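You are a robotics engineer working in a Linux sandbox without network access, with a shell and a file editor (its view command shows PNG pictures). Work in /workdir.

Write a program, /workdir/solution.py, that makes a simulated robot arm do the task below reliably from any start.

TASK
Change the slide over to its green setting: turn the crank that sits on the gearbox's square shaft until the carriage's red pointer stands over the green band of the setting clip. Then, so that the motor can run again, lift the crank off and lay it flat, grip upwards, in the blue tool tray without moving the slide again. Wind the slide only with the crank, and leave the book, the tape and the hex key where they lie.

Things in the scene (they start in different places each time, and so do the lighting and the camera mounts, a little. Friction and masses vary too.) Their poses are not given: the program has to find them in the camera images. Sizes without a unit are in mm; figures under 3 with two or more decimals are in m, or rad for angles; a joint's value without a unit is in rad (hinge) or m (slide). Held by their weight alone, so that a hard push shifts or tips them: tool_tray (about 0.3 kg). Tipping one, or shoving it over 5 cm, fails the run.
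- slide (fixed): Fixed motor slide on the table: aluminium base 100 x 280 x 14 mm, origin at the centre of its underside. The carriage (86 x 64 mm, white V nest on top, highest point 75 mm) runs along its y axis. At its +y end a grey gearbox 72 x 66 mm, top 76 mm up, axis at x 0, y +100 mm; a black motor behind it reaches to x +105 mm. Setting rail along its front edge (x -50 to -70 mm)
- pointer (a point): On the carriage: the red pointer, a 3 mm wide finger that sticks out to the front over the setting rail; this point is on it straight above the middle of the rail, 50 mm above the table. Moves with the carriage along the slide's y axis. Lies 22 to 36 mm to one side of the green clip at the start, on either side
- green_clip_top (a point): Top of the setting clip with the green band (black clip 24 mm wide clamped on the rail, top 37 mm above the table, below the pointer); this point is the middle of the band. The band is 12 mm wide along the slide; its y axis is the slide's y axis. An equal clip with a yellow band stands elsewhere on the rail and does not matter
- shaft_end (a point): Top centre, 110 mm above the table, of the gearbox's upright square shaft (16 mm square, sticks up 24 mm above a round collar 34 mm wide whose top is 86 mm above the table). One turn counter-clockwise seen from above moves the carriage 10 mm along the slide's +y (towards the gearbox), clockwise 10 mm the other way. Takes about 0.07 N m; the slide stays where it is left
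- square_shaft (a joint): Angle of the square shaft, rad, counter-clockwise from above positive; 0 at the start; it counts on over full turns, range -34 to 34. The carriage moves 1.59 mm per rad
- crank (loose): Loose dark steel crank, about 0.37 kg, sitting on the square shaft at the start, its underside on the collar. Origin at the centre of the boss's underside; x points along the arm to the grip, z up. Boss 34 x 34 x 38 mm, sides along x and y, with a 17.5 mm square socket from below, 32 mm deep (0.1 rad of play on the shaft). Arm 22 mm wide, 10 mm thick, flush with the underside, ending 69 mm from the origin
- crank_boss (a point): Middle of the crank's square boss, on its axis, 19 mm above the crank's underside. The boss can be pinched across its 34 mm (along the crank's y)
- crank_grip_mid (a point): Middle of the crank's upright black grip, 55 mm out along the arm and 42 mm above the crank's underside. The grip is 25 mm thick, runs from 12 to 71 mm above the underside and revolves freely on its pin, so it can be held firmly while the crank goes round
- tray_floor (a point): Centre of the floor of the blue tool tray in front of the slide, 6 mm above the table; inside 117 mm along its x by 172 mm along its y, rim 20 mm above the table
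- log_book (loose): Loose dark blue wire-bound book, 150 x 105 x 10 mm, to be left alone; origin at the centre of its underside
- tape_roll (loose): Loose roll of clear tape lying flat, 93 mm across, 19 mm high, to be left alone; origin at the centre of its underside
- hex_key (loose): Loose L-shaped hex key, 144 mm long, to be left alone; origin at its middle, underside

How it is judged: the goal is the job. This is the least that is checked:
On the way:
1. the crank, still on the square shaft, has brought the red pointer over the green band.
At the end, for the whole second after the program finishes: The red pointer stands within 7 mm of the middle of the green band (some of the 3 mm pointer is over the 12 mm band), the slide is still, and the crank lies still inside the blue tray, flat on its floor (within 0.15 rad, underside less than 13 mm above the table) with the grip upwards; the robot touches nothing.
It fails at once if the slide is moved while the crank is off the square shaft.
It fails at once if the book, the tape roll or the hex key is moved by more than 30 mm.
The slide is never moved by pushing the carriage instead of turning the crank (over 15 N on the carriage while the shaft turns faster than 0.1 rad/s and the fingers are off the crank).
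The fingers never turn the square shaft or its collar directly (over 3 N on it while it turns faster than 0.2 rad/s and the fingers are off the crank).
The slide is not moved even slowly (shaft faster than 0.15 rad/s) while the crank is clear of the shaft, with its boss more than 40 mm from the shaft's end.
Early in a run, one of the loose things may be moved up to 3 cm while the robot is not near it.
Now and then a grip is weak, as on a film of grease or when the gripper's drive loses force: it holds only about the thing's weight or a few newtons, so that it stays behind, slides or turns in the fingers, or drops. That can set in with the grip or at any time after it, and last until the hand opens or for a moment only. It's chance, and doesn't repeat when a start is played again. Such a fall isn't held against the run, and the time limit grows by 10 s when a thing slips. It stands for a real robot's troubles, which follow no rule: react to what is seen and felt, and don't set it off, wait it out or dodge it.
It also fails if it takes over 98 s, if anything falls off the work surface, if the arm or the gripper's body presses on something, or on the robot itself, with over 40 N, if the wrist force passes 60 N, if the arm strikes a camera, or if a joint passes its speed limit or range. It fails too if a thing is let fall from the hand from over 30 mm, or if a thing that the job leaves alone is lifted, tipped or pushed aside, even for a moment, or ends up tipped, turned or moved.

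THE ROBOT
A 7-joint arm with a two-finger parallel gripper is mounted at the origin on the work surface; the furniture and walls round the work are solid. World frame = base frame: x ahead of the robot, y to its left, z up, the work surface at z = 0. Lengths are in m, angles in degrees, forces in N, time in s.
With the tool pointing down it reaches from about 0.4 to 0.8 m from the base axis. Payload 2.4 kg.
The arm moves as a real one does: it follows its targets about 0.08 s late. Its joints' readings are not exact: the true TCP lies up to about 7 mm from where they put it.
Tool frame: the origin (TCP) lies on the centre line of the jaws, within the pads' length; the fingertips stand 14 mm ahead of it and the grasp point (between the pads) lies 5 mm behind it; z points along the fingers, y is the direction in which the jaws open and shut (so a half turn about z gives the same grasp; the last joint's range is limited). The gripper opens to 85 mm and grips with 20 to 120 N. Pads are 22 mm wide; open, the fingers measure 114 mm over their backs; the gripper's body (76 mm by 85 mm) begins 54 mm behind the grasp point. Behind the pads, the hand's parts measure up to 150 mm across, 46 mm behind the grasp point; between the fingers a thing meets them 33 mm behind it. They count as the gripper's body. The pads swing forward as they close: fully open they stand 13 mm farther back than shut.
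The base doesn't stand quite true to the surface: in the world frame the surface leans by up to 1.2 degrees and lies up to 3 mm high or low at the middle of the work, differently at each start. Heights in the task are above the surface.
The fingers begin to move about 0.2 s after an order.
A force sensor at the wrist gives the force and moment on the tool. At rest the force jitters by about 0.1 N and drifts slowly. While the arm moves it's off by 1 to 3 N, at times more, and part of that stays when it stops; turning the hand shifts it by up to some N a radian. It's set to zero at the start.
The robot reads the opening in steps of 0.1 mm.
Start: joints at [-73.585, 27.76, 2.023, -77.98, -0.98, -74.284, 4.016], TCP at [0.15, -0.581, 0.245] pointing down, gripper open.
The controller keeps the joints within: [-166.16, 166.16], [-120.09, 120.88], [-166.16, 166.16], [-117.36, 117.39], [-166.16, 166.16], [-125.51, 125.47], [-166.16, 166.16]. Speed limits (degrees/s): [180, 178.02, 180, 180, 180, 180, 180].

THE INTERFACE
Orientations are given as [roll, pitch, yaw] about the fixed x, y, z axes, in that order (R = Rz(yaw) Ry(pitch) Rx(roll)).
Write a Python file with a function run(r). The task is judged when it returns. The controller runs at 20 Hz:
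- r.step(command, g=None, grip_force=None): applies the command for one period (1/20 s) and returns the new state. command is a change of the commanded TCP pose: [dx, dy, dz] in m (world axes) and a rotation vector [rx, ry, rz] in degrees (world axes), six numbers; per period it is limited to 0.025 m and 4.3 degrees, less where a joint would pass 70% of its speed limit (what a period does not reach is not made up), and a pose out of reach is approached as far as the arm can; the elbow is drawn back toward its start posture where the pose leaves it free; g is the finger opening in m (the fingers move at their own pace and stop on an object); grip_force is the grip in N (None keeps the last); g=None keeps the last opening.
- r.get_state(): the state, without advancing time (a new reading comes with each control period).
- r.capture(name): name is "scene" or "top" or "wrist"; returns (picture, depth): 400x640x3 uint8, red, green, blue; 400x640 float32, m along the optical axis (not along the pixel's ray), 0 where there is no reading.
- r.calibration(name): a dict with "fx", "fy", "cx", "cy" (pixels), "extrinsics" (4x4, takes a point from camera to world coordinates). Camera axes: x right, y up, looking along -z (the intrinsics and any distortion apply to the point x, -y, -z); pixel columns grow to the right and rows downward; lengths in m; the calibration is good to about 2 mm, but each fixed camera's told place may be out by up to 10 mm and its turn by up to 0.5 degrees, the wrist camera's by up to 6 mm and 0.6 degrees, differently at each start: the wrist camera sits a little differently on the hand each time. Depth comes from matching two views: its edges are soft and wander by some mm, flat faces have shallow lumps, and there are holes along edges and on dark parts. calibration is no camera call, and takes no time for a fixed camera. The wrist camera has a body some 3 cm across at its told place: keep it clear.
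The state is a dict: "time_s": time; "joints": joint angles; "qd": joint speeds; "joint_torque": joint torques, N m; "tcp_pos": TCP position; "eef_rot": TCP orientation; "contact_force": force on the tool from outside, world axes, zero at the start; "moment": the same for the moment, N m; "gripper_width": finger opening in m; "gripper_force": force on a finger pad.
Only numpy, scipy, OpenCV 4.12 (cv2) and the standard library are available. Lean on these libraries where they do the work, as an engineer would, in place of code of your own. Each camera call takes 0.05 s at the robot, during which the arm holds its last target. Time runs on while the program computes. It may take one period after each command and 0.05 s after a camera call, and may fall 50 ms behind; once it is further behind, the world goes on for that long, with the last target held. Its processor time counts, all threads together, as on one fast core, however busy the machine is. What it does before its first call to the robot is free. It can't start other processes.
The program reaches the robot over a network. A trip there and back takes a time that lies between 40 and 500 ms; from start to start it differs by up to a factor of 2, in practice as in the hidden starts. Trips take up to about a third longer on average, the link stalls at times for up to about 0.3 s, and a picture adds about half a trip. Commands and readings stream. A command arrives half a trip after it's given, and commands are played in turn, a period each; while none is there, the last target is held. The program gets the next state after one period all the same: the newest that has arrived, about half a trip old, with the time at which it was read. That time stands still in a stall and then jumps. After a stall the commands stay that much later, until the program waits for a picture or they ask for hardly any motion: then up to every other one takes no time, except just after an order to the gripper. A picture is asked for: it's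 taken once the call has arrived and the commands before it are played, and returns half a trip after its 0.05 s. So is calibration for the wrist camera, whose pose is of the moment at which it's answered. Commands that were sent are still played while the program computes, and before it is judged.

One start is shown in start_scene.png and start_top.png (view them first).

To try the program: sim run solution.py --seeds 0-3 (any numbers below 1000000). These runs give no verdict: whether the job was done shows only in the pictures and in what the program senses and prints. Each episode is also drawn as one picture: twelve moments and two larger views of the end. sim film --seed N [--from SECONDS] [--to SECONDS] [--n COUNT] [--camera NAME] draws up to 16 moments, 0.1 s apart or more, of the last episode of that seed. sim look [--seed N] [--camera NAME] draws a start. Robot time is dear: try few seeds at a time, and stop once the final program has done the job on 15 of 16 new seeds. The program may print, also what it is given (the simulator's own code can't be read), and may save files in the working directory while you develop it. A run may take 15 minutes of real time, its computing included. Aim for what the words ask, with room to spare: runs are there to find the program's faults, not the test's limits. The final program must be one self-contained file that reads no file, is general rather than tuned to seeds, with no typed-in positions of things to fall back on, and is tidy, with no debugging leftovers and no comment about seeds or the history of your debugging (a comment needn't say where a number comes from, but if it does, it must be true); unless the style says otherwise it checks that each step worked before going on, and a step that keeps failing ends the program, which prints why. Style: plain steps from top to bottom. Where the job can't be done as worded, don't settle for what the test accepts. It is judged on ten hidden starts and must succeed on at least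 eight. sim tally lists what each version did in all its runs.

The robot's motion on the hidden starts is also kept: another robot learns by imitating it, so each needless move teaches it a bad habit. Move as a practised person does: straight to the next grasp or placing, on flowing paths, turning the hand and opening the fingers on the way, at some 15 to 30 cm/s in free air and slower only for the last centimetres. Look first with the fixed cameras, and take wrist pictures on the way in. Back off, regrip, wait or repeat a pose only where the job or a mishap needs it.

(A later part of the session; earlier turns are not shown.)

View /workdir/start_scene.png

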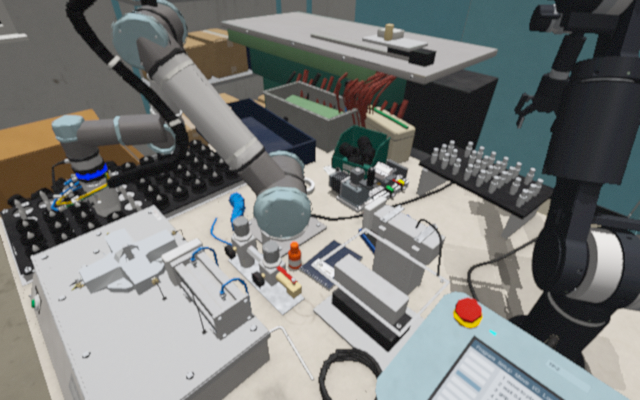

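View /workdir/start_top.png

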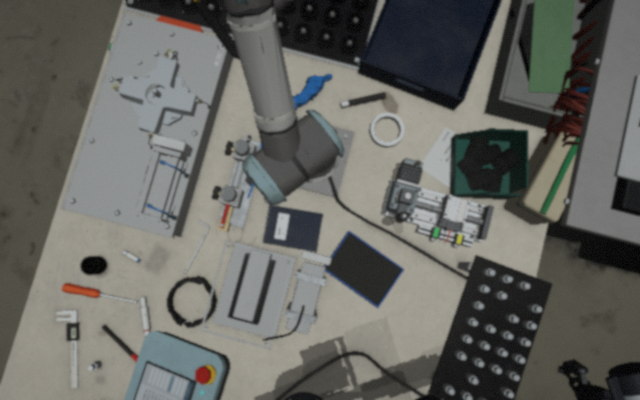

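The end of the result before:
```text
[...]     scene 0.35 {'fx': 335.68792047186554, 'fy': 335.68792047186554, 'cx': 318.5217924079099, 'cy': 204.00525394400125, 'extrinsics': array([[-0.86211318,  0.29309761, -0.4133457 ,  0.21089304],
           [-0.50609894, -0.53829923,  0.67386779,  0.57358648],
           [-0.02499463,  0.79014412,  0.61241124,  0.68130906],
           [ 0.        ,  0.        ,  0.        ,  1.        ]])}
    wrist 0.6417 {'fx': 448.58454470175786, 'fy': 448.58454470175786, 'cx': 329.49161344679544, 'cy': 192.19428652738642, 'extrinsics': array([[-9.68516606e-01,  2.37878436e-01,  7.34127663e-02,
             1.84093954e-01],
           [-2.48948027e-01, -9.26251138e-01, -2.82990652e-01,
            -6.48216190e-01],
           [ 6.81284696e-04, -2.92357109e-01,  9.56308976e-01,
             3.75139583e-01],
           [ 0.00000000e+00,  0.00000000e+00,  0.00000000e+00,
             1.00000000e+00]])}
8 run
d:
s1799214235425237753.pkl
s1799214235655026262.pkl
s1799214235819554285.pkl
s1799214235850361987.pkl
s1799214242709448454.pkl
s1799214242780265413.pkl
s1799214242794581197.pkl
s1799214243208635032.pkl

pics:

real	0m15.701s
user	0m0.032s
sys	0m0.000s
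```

```bash
cd /workdir; cat > v.py <<'E'
import pickle,glob,numpy as np,cv2
fs=sorted(glob.glob('d/s*.pkl'))
D=[pickle.load(open(f,'rb')) for f in fs]
def cloud(dep,c):
    v,u=np.mgrid[:400,:640]
    P=np.stack([(u-c['cx'])/c['fx']*dep,-(v-c['cy'])/c['fy']*dep,-dep],-1)
    E=c['extrinsics'];return P@E[:3,:3].T+E[:3,3]
if __name__=='__main__':
    cv2.imwrite('z.png',np.vstack([np.hstack([D[i*2+j]['top'][0][0][...,::-1] for j in range(2)]) for i in range(4)]))
    cv2.imwrite('z3.png',np.vstack([np.hstack([D[i*2+j]['scene'][0][0][...,::-1] for j in range(2)]) for i in range(4)]))
    (im,dep),c=D[0]['top']
    P=cloud(dep,c);h=cv2.applyColorMap(np.clip((P[...,2]+.02)/.3*255,0,255).astype(np.uint8),cv2.COLORMAP_TURBO);h[dep==0]=0
    (iw,dw),c=D[0]['wrist']
    P=cloud(dw,c);hw=cv2.applyColorMap(np.clip((P[...,2]+.02)/.3*255,0,255).astype(np.uint8),cv2.COLORMAP_TURBO);hw[dw==0]=0
    cv2.imwrite('z2.png',np.vstack([np.hstack([im[...,::-1],h]),np.hstack([iw[...,::-1],hw])]))
E
python3 v.py
```

View /workdir/z.png

View /workdir/z2.png

View /workdir/z3.png

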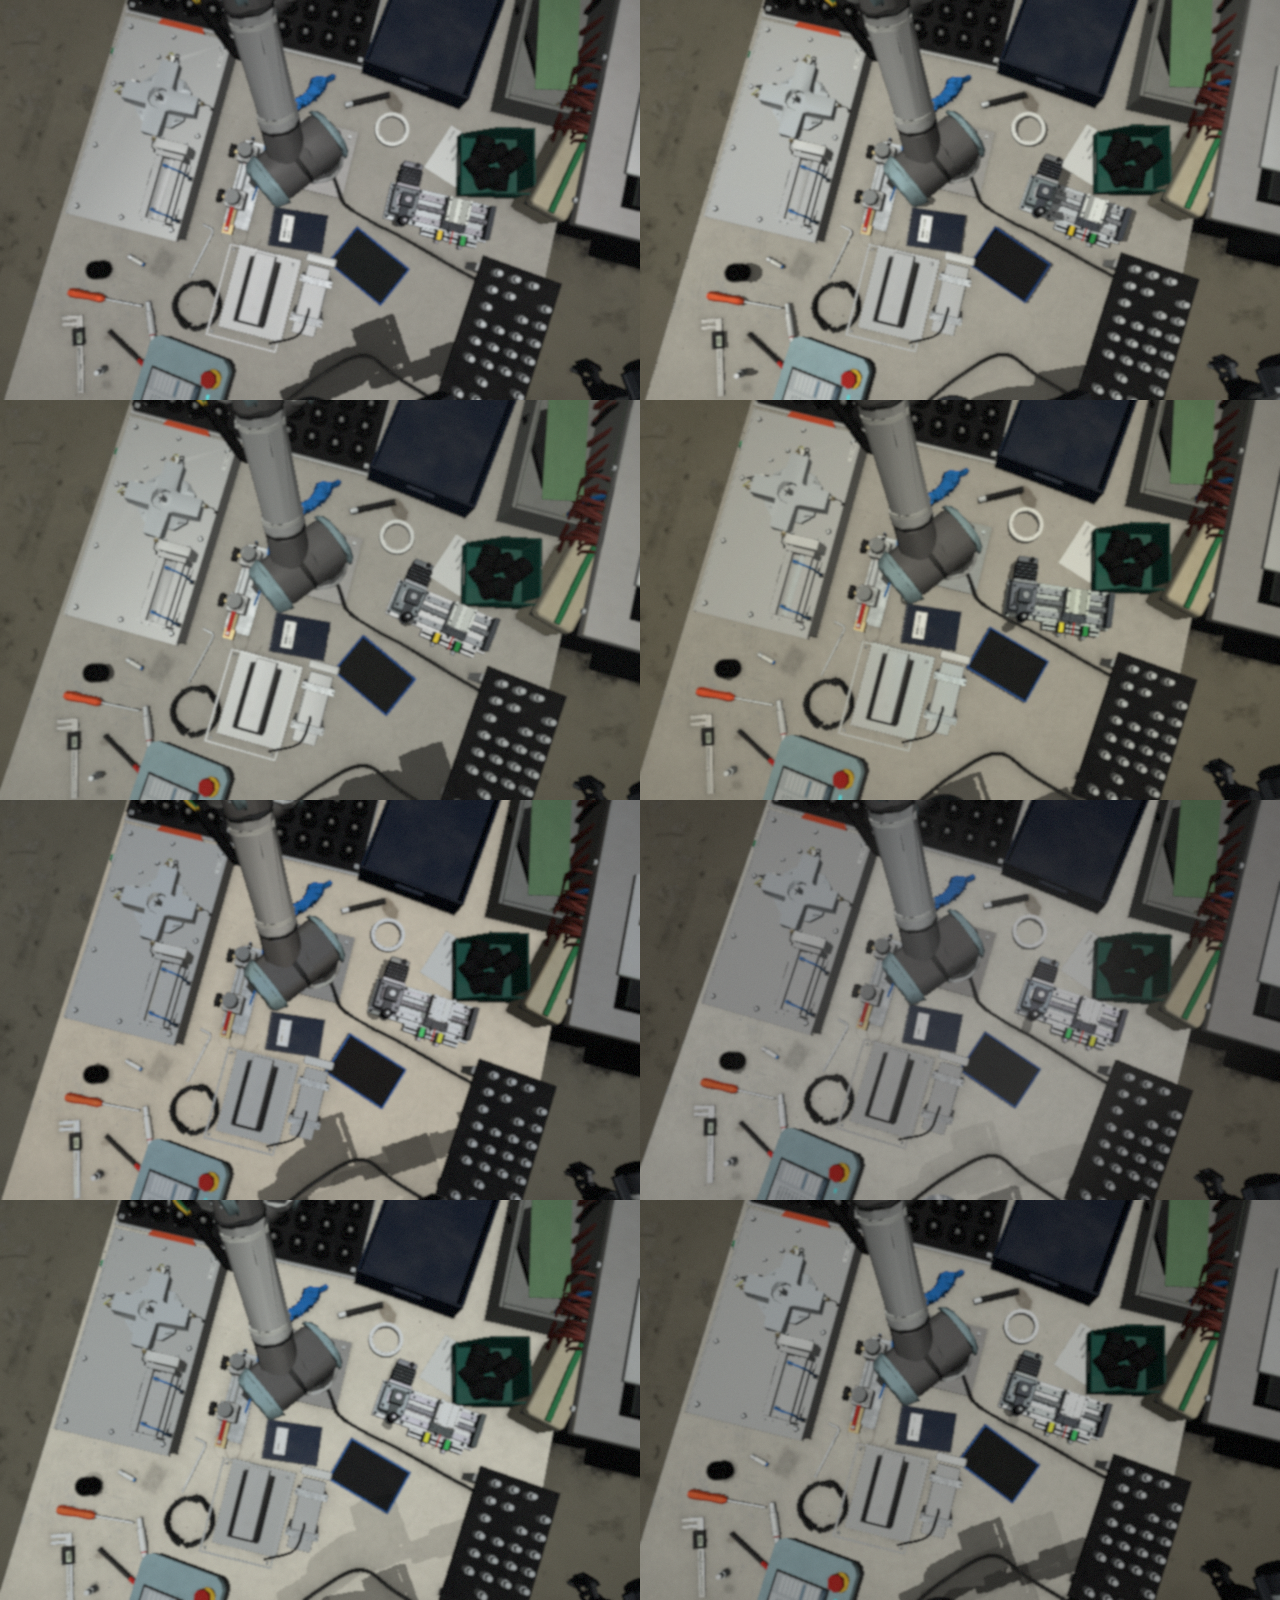

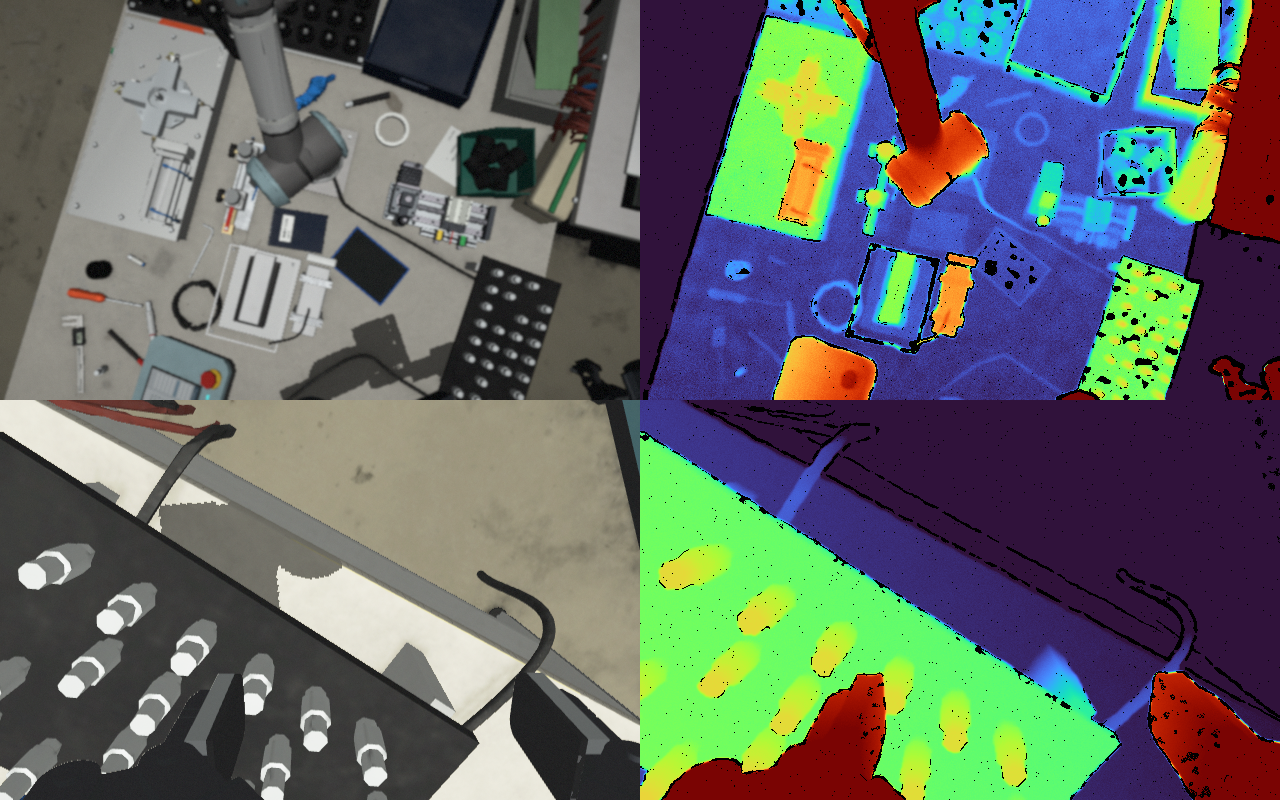

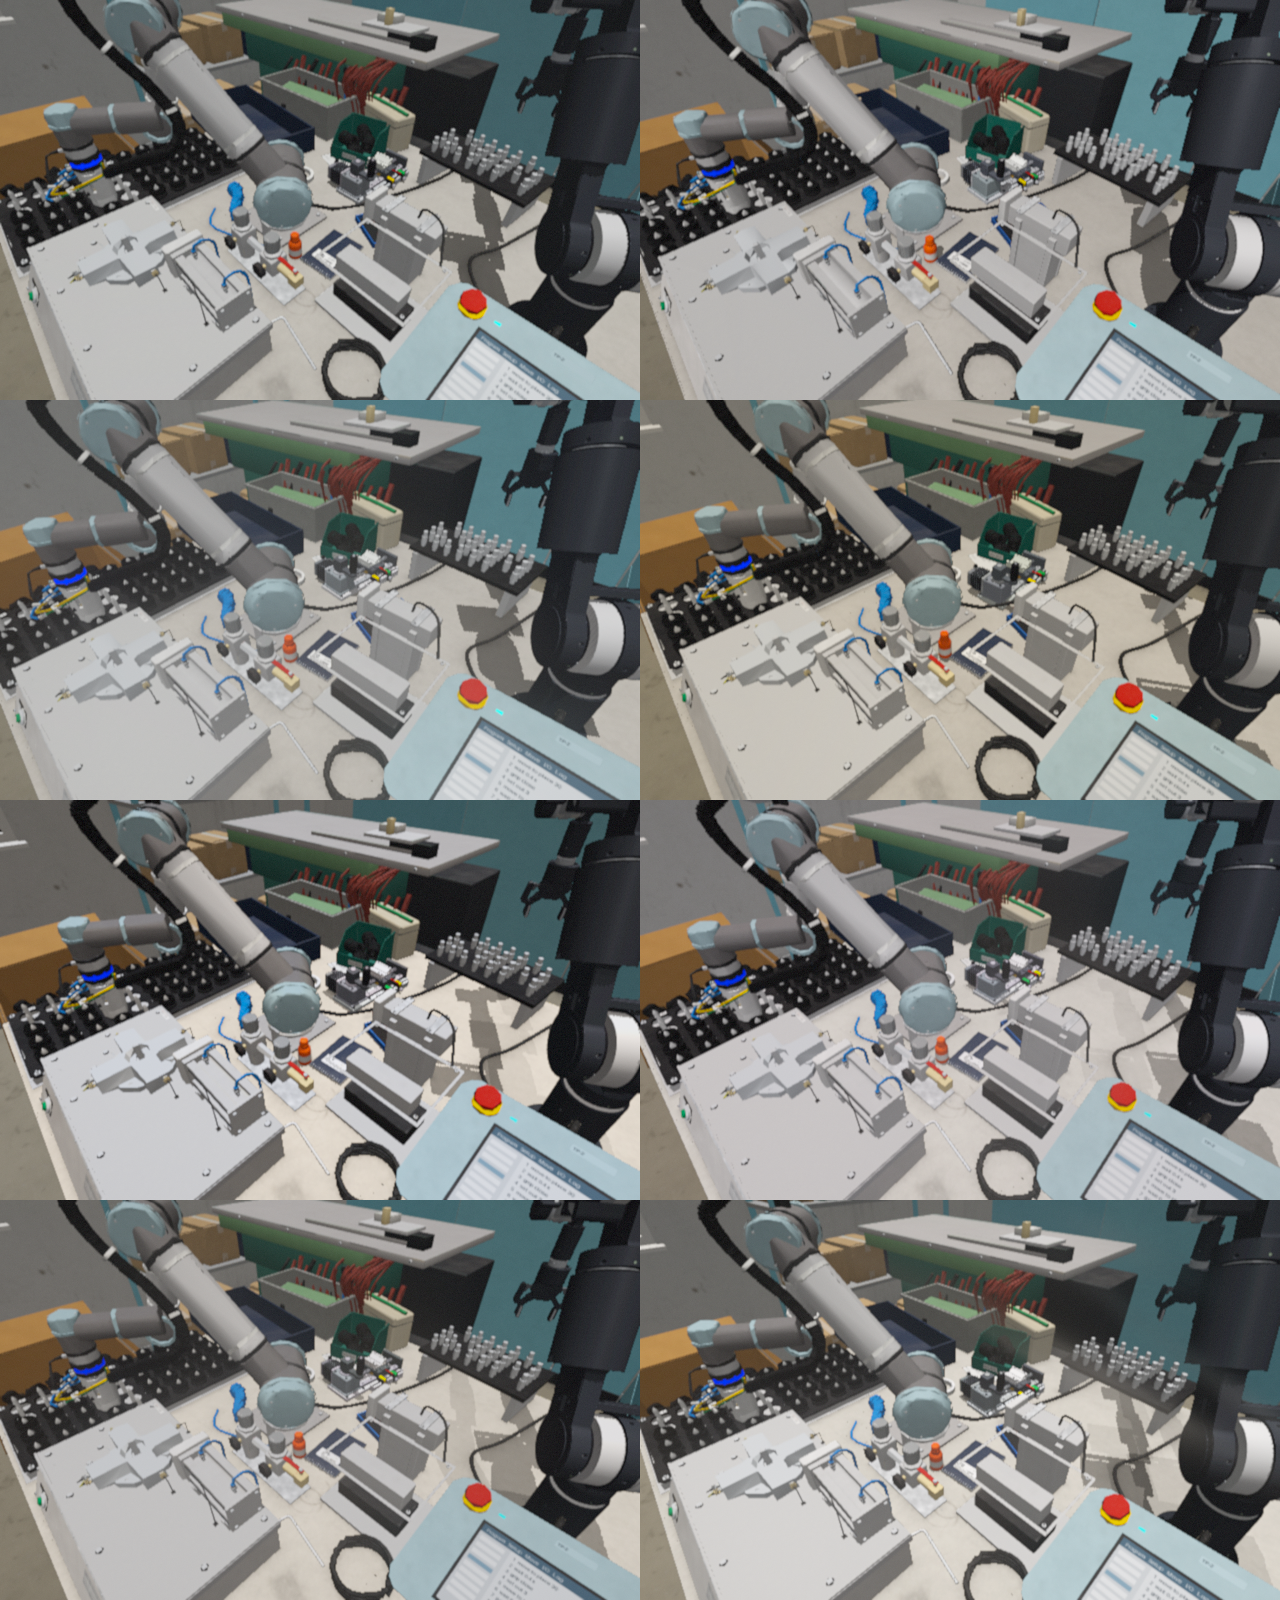

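```bash
cd /workdir; cat > v2.py <<'E'
from v import *
def ortho(im,dep,c,x0=.1,x1=.8,y0=-.7,y1=.1,res=.001):
    im=cv2.resize(im,None,fx=4,fy=4,interpolation=cv2.INTER_CUBIC)
    P=cloud(dep,c);ok=cv2.resize((dep>0).astype(np.float32),None,fx=4,fy=4)>.99
    P=cv2.resize(P,None,fx=4,fy=4)[ok];col=im[ok]
    o=np.argsort(P[:,2]);P=P[o];col=col[o]
    H,W=int((x1-x0)/res),int((y1-y0)/res)
    i=((x1-P[:,0])/res).astype(int);j=((y1-P[:,1])/res).astype(int);m=(i>=0)&(i<H)&(j>=0)&(j<W)
    h=np.zeros((H,W))-1;h[i[m],j[m]]=P[m,2];C=np.zeros((H,W,3),np.uint8);C[i[m],j[m]]=col[m][:,::-1]
    hc=cv2.applyColorMap(np.clip((h+.02)/.3*255,0,255).astype(np.uint8),cv2.COLORMAP_TURBO)
    for I in (C,hc):
        for x in np.arange(x0,x1,.1):cv2.line(I,(0,int((x1-x)/res)),(W,int((x1-x)/res)),(255,255,255),1);cv2.putText(I,'%.1f'%x,(0,int((x1-x)/res)-3),0,.5,(0,0,255))
        for y in np.arange(y0,y1,.1):cv2.line(I,(int((y1-y)/res),0),(int((y1-y)/res),H),(255,255,255),1);cv2.putText(I,'%.1f'%y,(int((y1-y)/res)-35,15),0,.5,(0,0,255))
    return C,hc,h
(im,dep),c=D[0]['top'];C,hc,h=ortho(im,dep,c)
cv2.imwrite('z.png',np.hstack([C,hc]))
np.set_printoptions(linewidth=250)
print((h.reshape(35,20,40,20).max((1,3))*100).round().astype(int))
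cv2.imwrite('z2.png',np.vstack([np.hstack([cv2.resize(D[i*2+j]['top'][0][0][150:270,360:520,::-1],None,fx=4,fy=4,interpolation=cv2.INTER_CUBIC) for j in range(2)]) for i in range(4)]))
E
python3 -c "
import numpy as np,sys;np.set_printoptions(threshold=99999);exec(open('v2.py').read())"
```

View /workdir/z.png

View /workdir/z2.png

```text
Traceback (most recent call last):
  File "<string>", line 2, in <module>
    import numpy as np,sys;np.set_printoptions(threshold=99999);exec(open('v2.py').read())
                                                                ~~~~^^^^^^^^^^^^^^^^^^^^^^
  File "<string>", line 18, in <module>
ValueError: cannot reshape array of size 559300 into shape (35,20,40,20)
```

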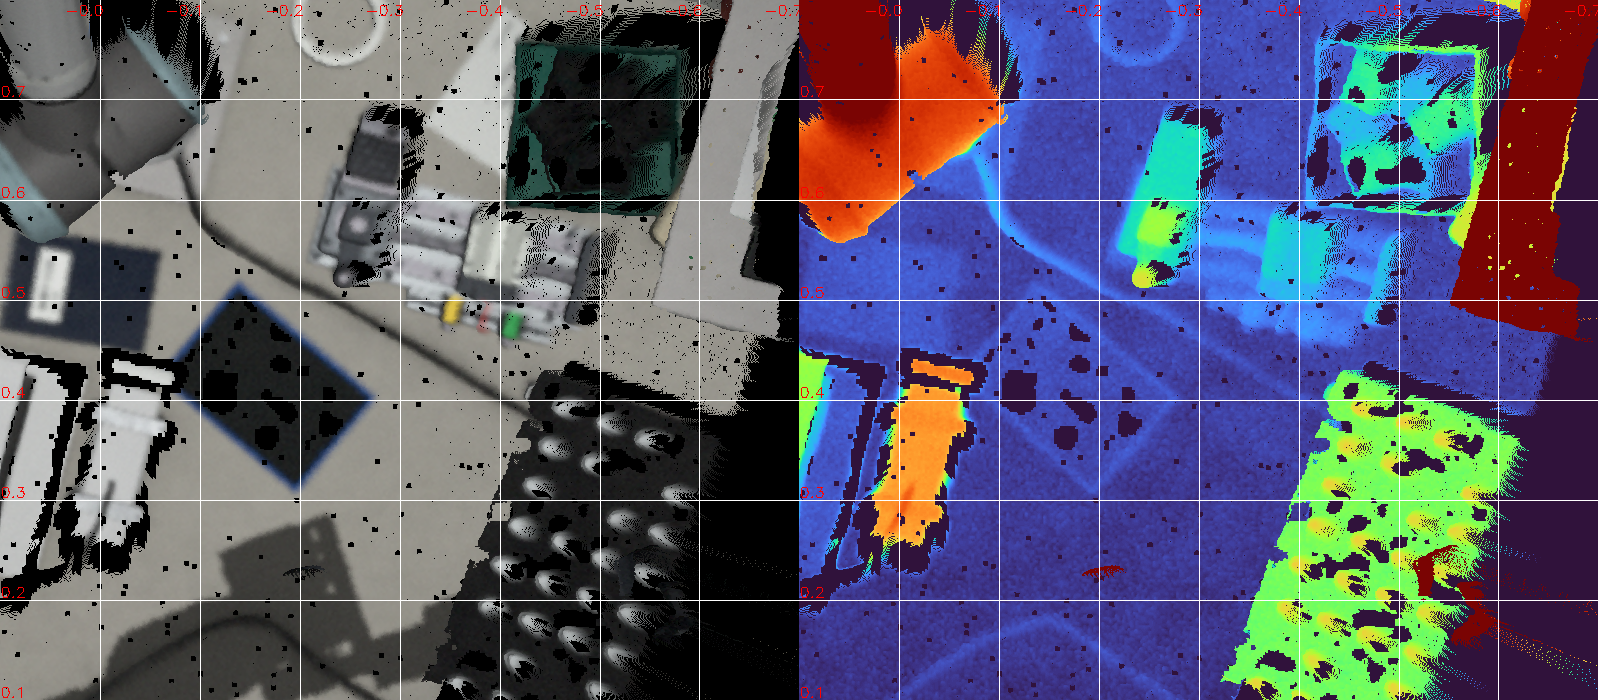

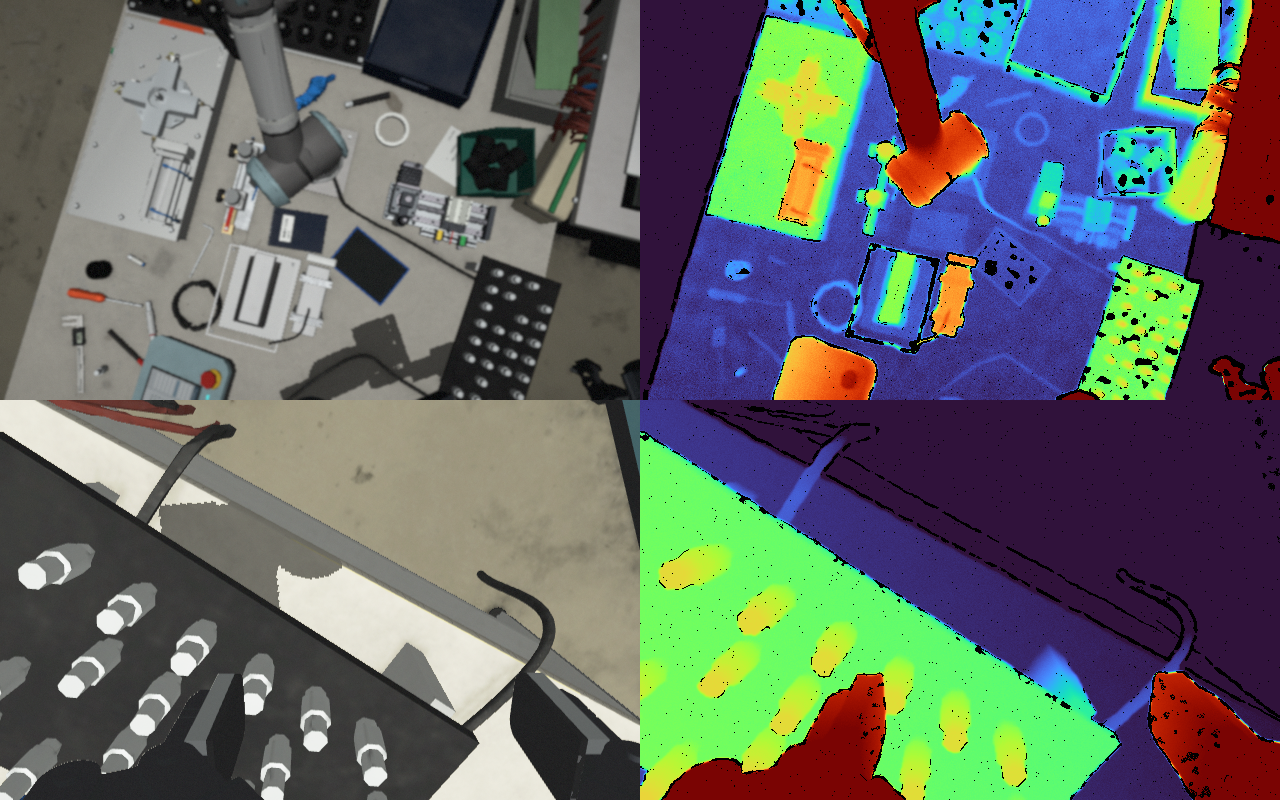

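```bash
cd /workdir; cat > v3.py <<'E'
from v import *
cv2.imwrite('z2.png',np.vstack([np.hstack([cv2.resize(D[i*2+j]['top'][0][0][150:270,360:520,::-1],None,fx=4,fy=4,interpolation=cv2.INTER_CUBIC) for j in range(2)]) for i in range(4)]))
cv2.imwrite('z.png',np.vstack([np.hstack([(255*(D[i*2+j]['wrist'][0][0][240:,:,::-1]/255)**.5).astype(np.uint8) for j in range(2)]) for i in range(4)]))
from scipy.spatial.transform import Rotation as Ro
np.set_printoptions(precision=4,suppress=True,linewidth=200)
for d in D:
    s=d['state'];T=np.eye(4);T[:3,:3]=Ro.from_euler('xyz',s['eef_rot'],degrees=True).as_matrix();T[:3,3]=s['tcp_pos']
    (im,dep),c=d['wrist'];X=np.linalg.inv(T)@c['extrinsics']
    P=cloud(dep,dict(c,extrinsics=X))[dep>0]
    o=[]
    for sg in(-1,1):
        Q=P[(P[:,2]<.02)&(P[:,2]>-.03)&(P[:,1]*sg>0)]
        tip=np.percentile(Q[:,2],99.5);Q=Q[Q[:,2]>tip-.02]
        o+=[tip,np.percentile(Q[:,0],90),sg*np.percentile(sg*Q[:,1],10)]
    print(np.array(o)*1000)
print(X)
E
python3 v3.py
```

View /workdir/z.png

View /workdir/z2.png

```text
[ 15.7902   4.9061 -43.8361  13.5735   7.2521  41.8737]
[ 12.9183   5.7067 -42.7136  13.7812   3.656   42.4189]
[ 14.0507   2.4682 -41.9005  10.8035   6.0477  43.4265]
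[ 16.1704   1.553  -47.9599  15.1588   4.4253  37.8383]
[ 17.9063  11.8102 -42.2158  11.3186  13.8096  43.1425]
[ 17.2122   0.9233 -43.2156  13.7109   5.0175  44.6769]
[ 16.276   10.7262 -43.441   14.153   11.0078  41.7105]
[ 17.1444   3.8052 -45.8545  16.329    3.8228  40.8297]
[[-0.0014  0.9563  0.2922  0.0737]
 [ 1.      0.0015 -0.0003 -0.016 ]
 [-0.0008  0.2922 -0.9563 -0.1299]
 [ 0.      0.      0.      1.    ]]
```

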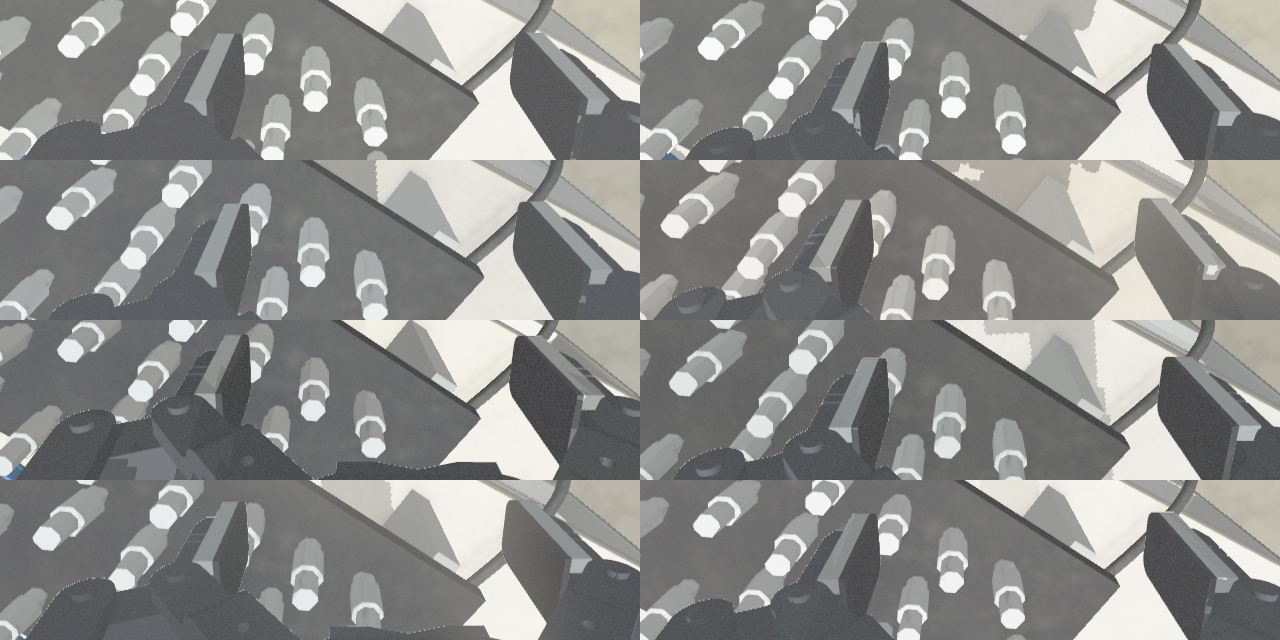

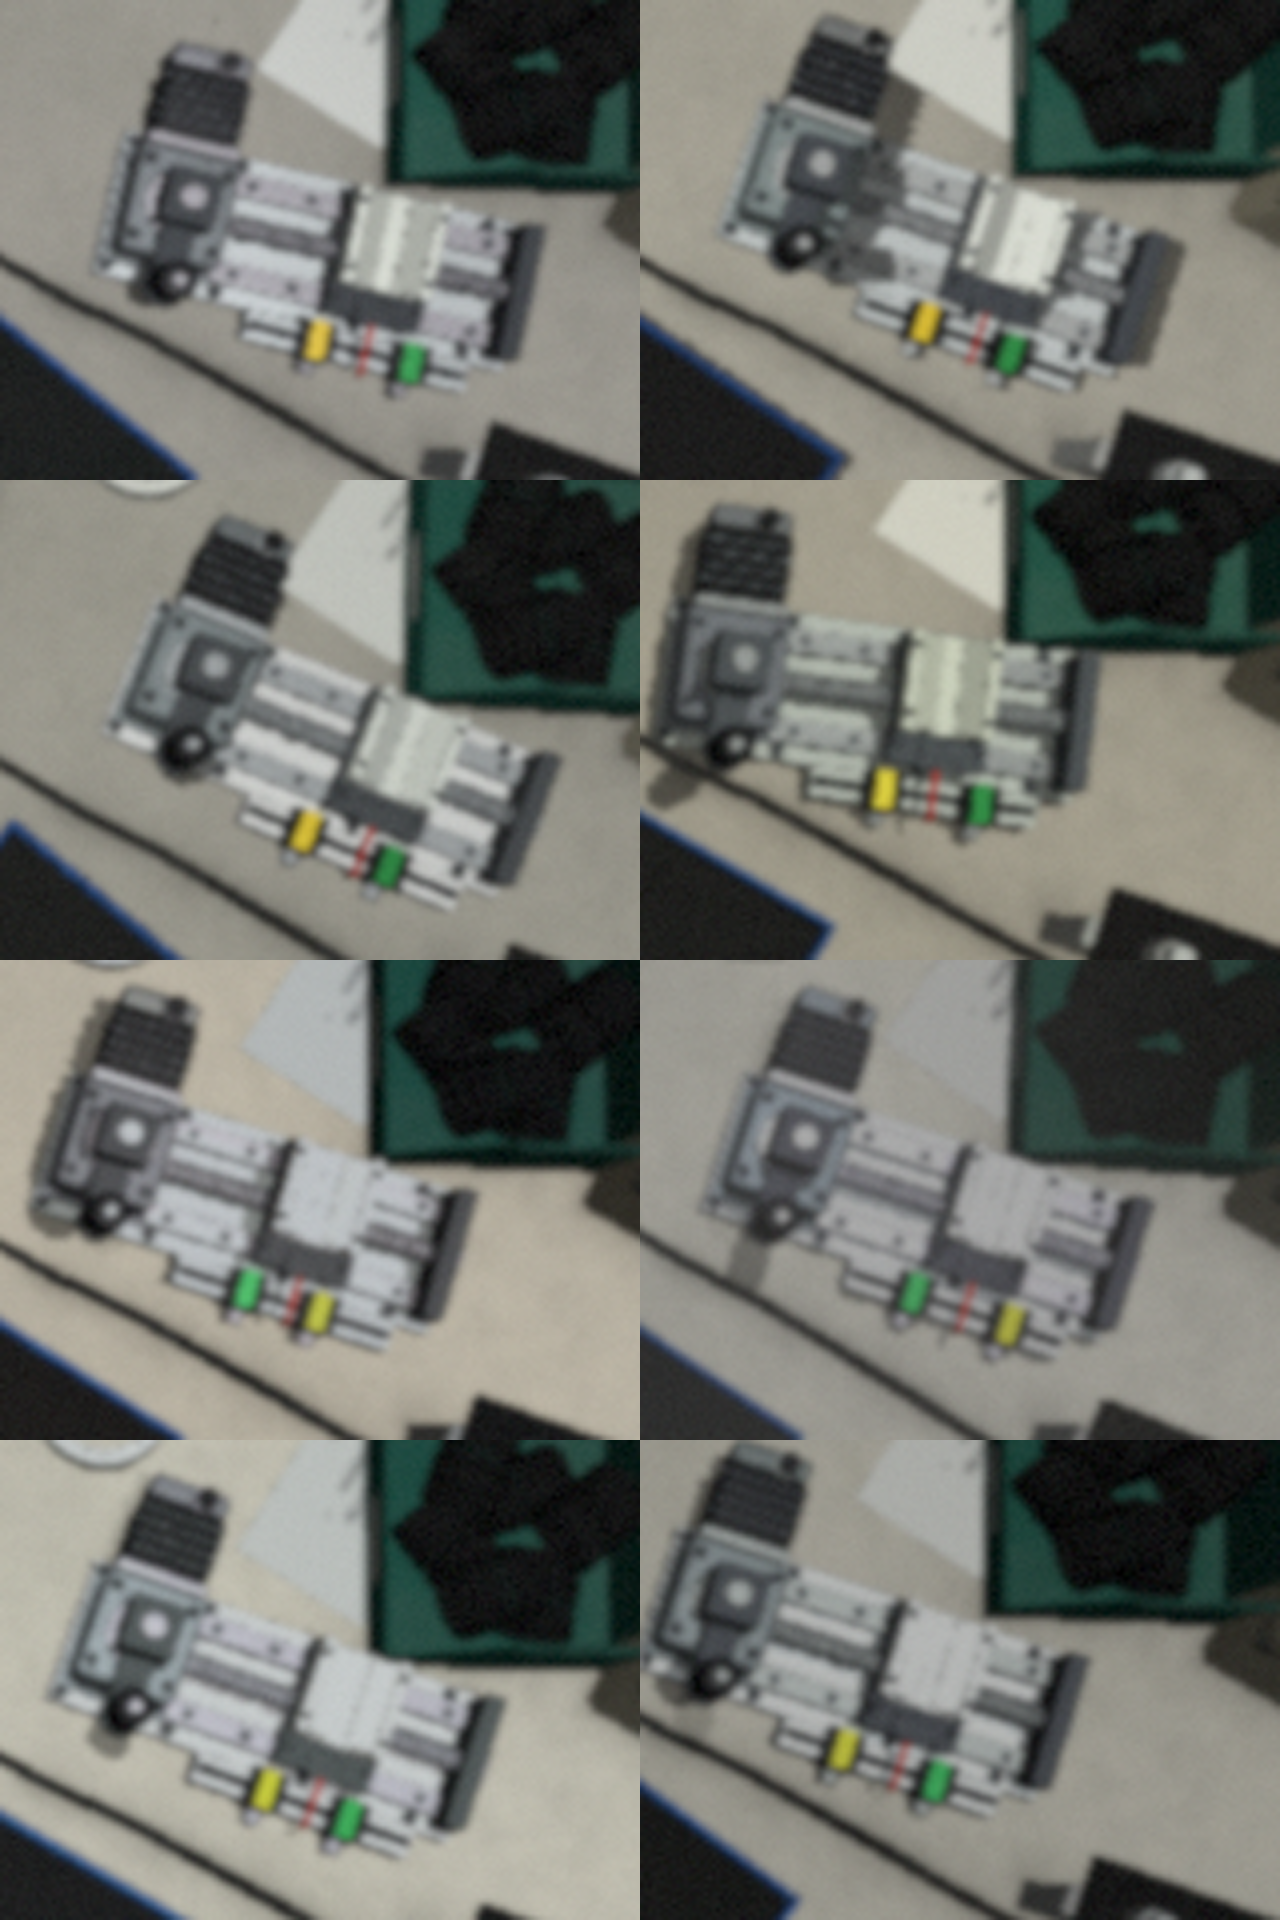

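```bash
cd /workdir; cat > v4.py <<'E'
from v import *
from scipy.spatial.transform import Rotation as Ro
rows=[]
for d in [D[0],D[3],D[4]]:
    s=d['state'];T=np.eye(4);T[:3,:3]=Ro.from_euler('xyz',s['eef_rot'],degrees=True).as_matrix();T[:3,3]=s['tcp_pos']
    (im,dep),c=d['wrist'];X=np.linalg.inv(T)@c['extrinsics']
    P=cloud(dep,dict(c,extrinsics=X))[dep>0];P=P[P[:,2]<.04]*1000
    I=np.zeros((400,1600,3),np.uint8)
    def pl(a,b,ox,oy,col):
        i=(oy+b*5).astype(int);j=(ox+a*5).astype(int);m=(i>=0)&(i<400)&(j>=0)&(j<1600);I[i[m],j[m]]=col
    for k in range(0,1600,50):I[:,k]=50
    for k in range(0,400,50):I[k]=50
    I[250]=120;I[:,400]=120;I[:,1000]=120;I[:,1350]=120
    pl(P[:,1],P[:,2],400,250,(255,255,255));L=P[P[:,1]<0];R=P[P[:,1]>0]
    pl(L[:,0],L[:,2],1000,250,(0,255,255));pl(R[:,0],R[:,2],1350,250,(255,255,0))
    rows.append(I)
cv2.imwrite('z.png',np.vstack(rows))
E
python3 v4.py
cat > cap2.py <<'E'
import numpy as np, pickle, time
from scipy.spatial.transform import Rotation as Ro
def run(r):
    s=r.get_state();cur=np.r_[s['tcp_pos'],s['eef_rot'][2]];log=[]
    out={'top':(r.capture('top'),r.calibration('top'))}
    def go(t,T,g=None):
        nonlocal cur
        n=int(T*20);a=cur.copy();t=np.array(t)
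        for i in range(1,n+1):
            u=i/n;u=u*u*(3-2*u);p=a+(t-a)*u;d=p-cur;cur=p
            s=r.step([*d[:3],0,0,d[3]],g);log.append((cur,s))
        for i in range(6):log.append((cur,r.step([0]*6)))
    def snap(n):
        out[n]=(r.capture('wrist'),r.calibration('wrist'),r.get_state())
    go([.50,-.31,.235,-37],2.2);snap('a')
    go([.52,-.29,.20,-37],.6);snap('b')
    out['top2']=(r.capture('top'),r.calibration('top'))
    go([.40,-.19,.20,-130],2,.034);snap('c')
    go([.40,-.19,.13,-130],.8);snap('d')
    out['log']=log
    pickle.dump(out,open('d/w%d.pkl'%time.time_ns(),'wb'))
E
sim run cap2.py --seeds 8-11 --film; ls pics
```

View /workdir/z.png

```text
seed 8: ran (9.64 s)
  peaks (forces smoothed over 0.04 s; joint_speed as a share of its limit): {'wrist_N': 0.96, 'joint_speed': 0.37}
seed 9: ran (9.38 s)
  peaks (forces smoothed over 0.04 s; joint_speed as a share of its limit): {'wrist_N': 0.98, 'joint_speed': 0.37}
seed 10: ran (9.97 s)
  peaks (forces smoothed over 0.04 s; joint_speed as a share of its limit): {'wrist_N': 2.29, 'joint_speed': 0.37}
seed 11: ran (9.87 s)
  peaks (forces smoothed over 0.04 s; joint_speed as a share of its limit): {'wrist_N': 0.64, 'joint_speed': 0.37}
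seed 8 drawn, picture: /workdir/pics/film_12_8.png
seed 9 drawn, picture: /workdir/pics/film_12_9.png
seed 10 drawn, picture: /workdir/pics/film_12_10.png
seed 11 drawn, picture: /workdir/pics/film_12_11.png
4 run
film_12_10.png
film_12_11.png
film_12_8.png
film_12_9.png
```

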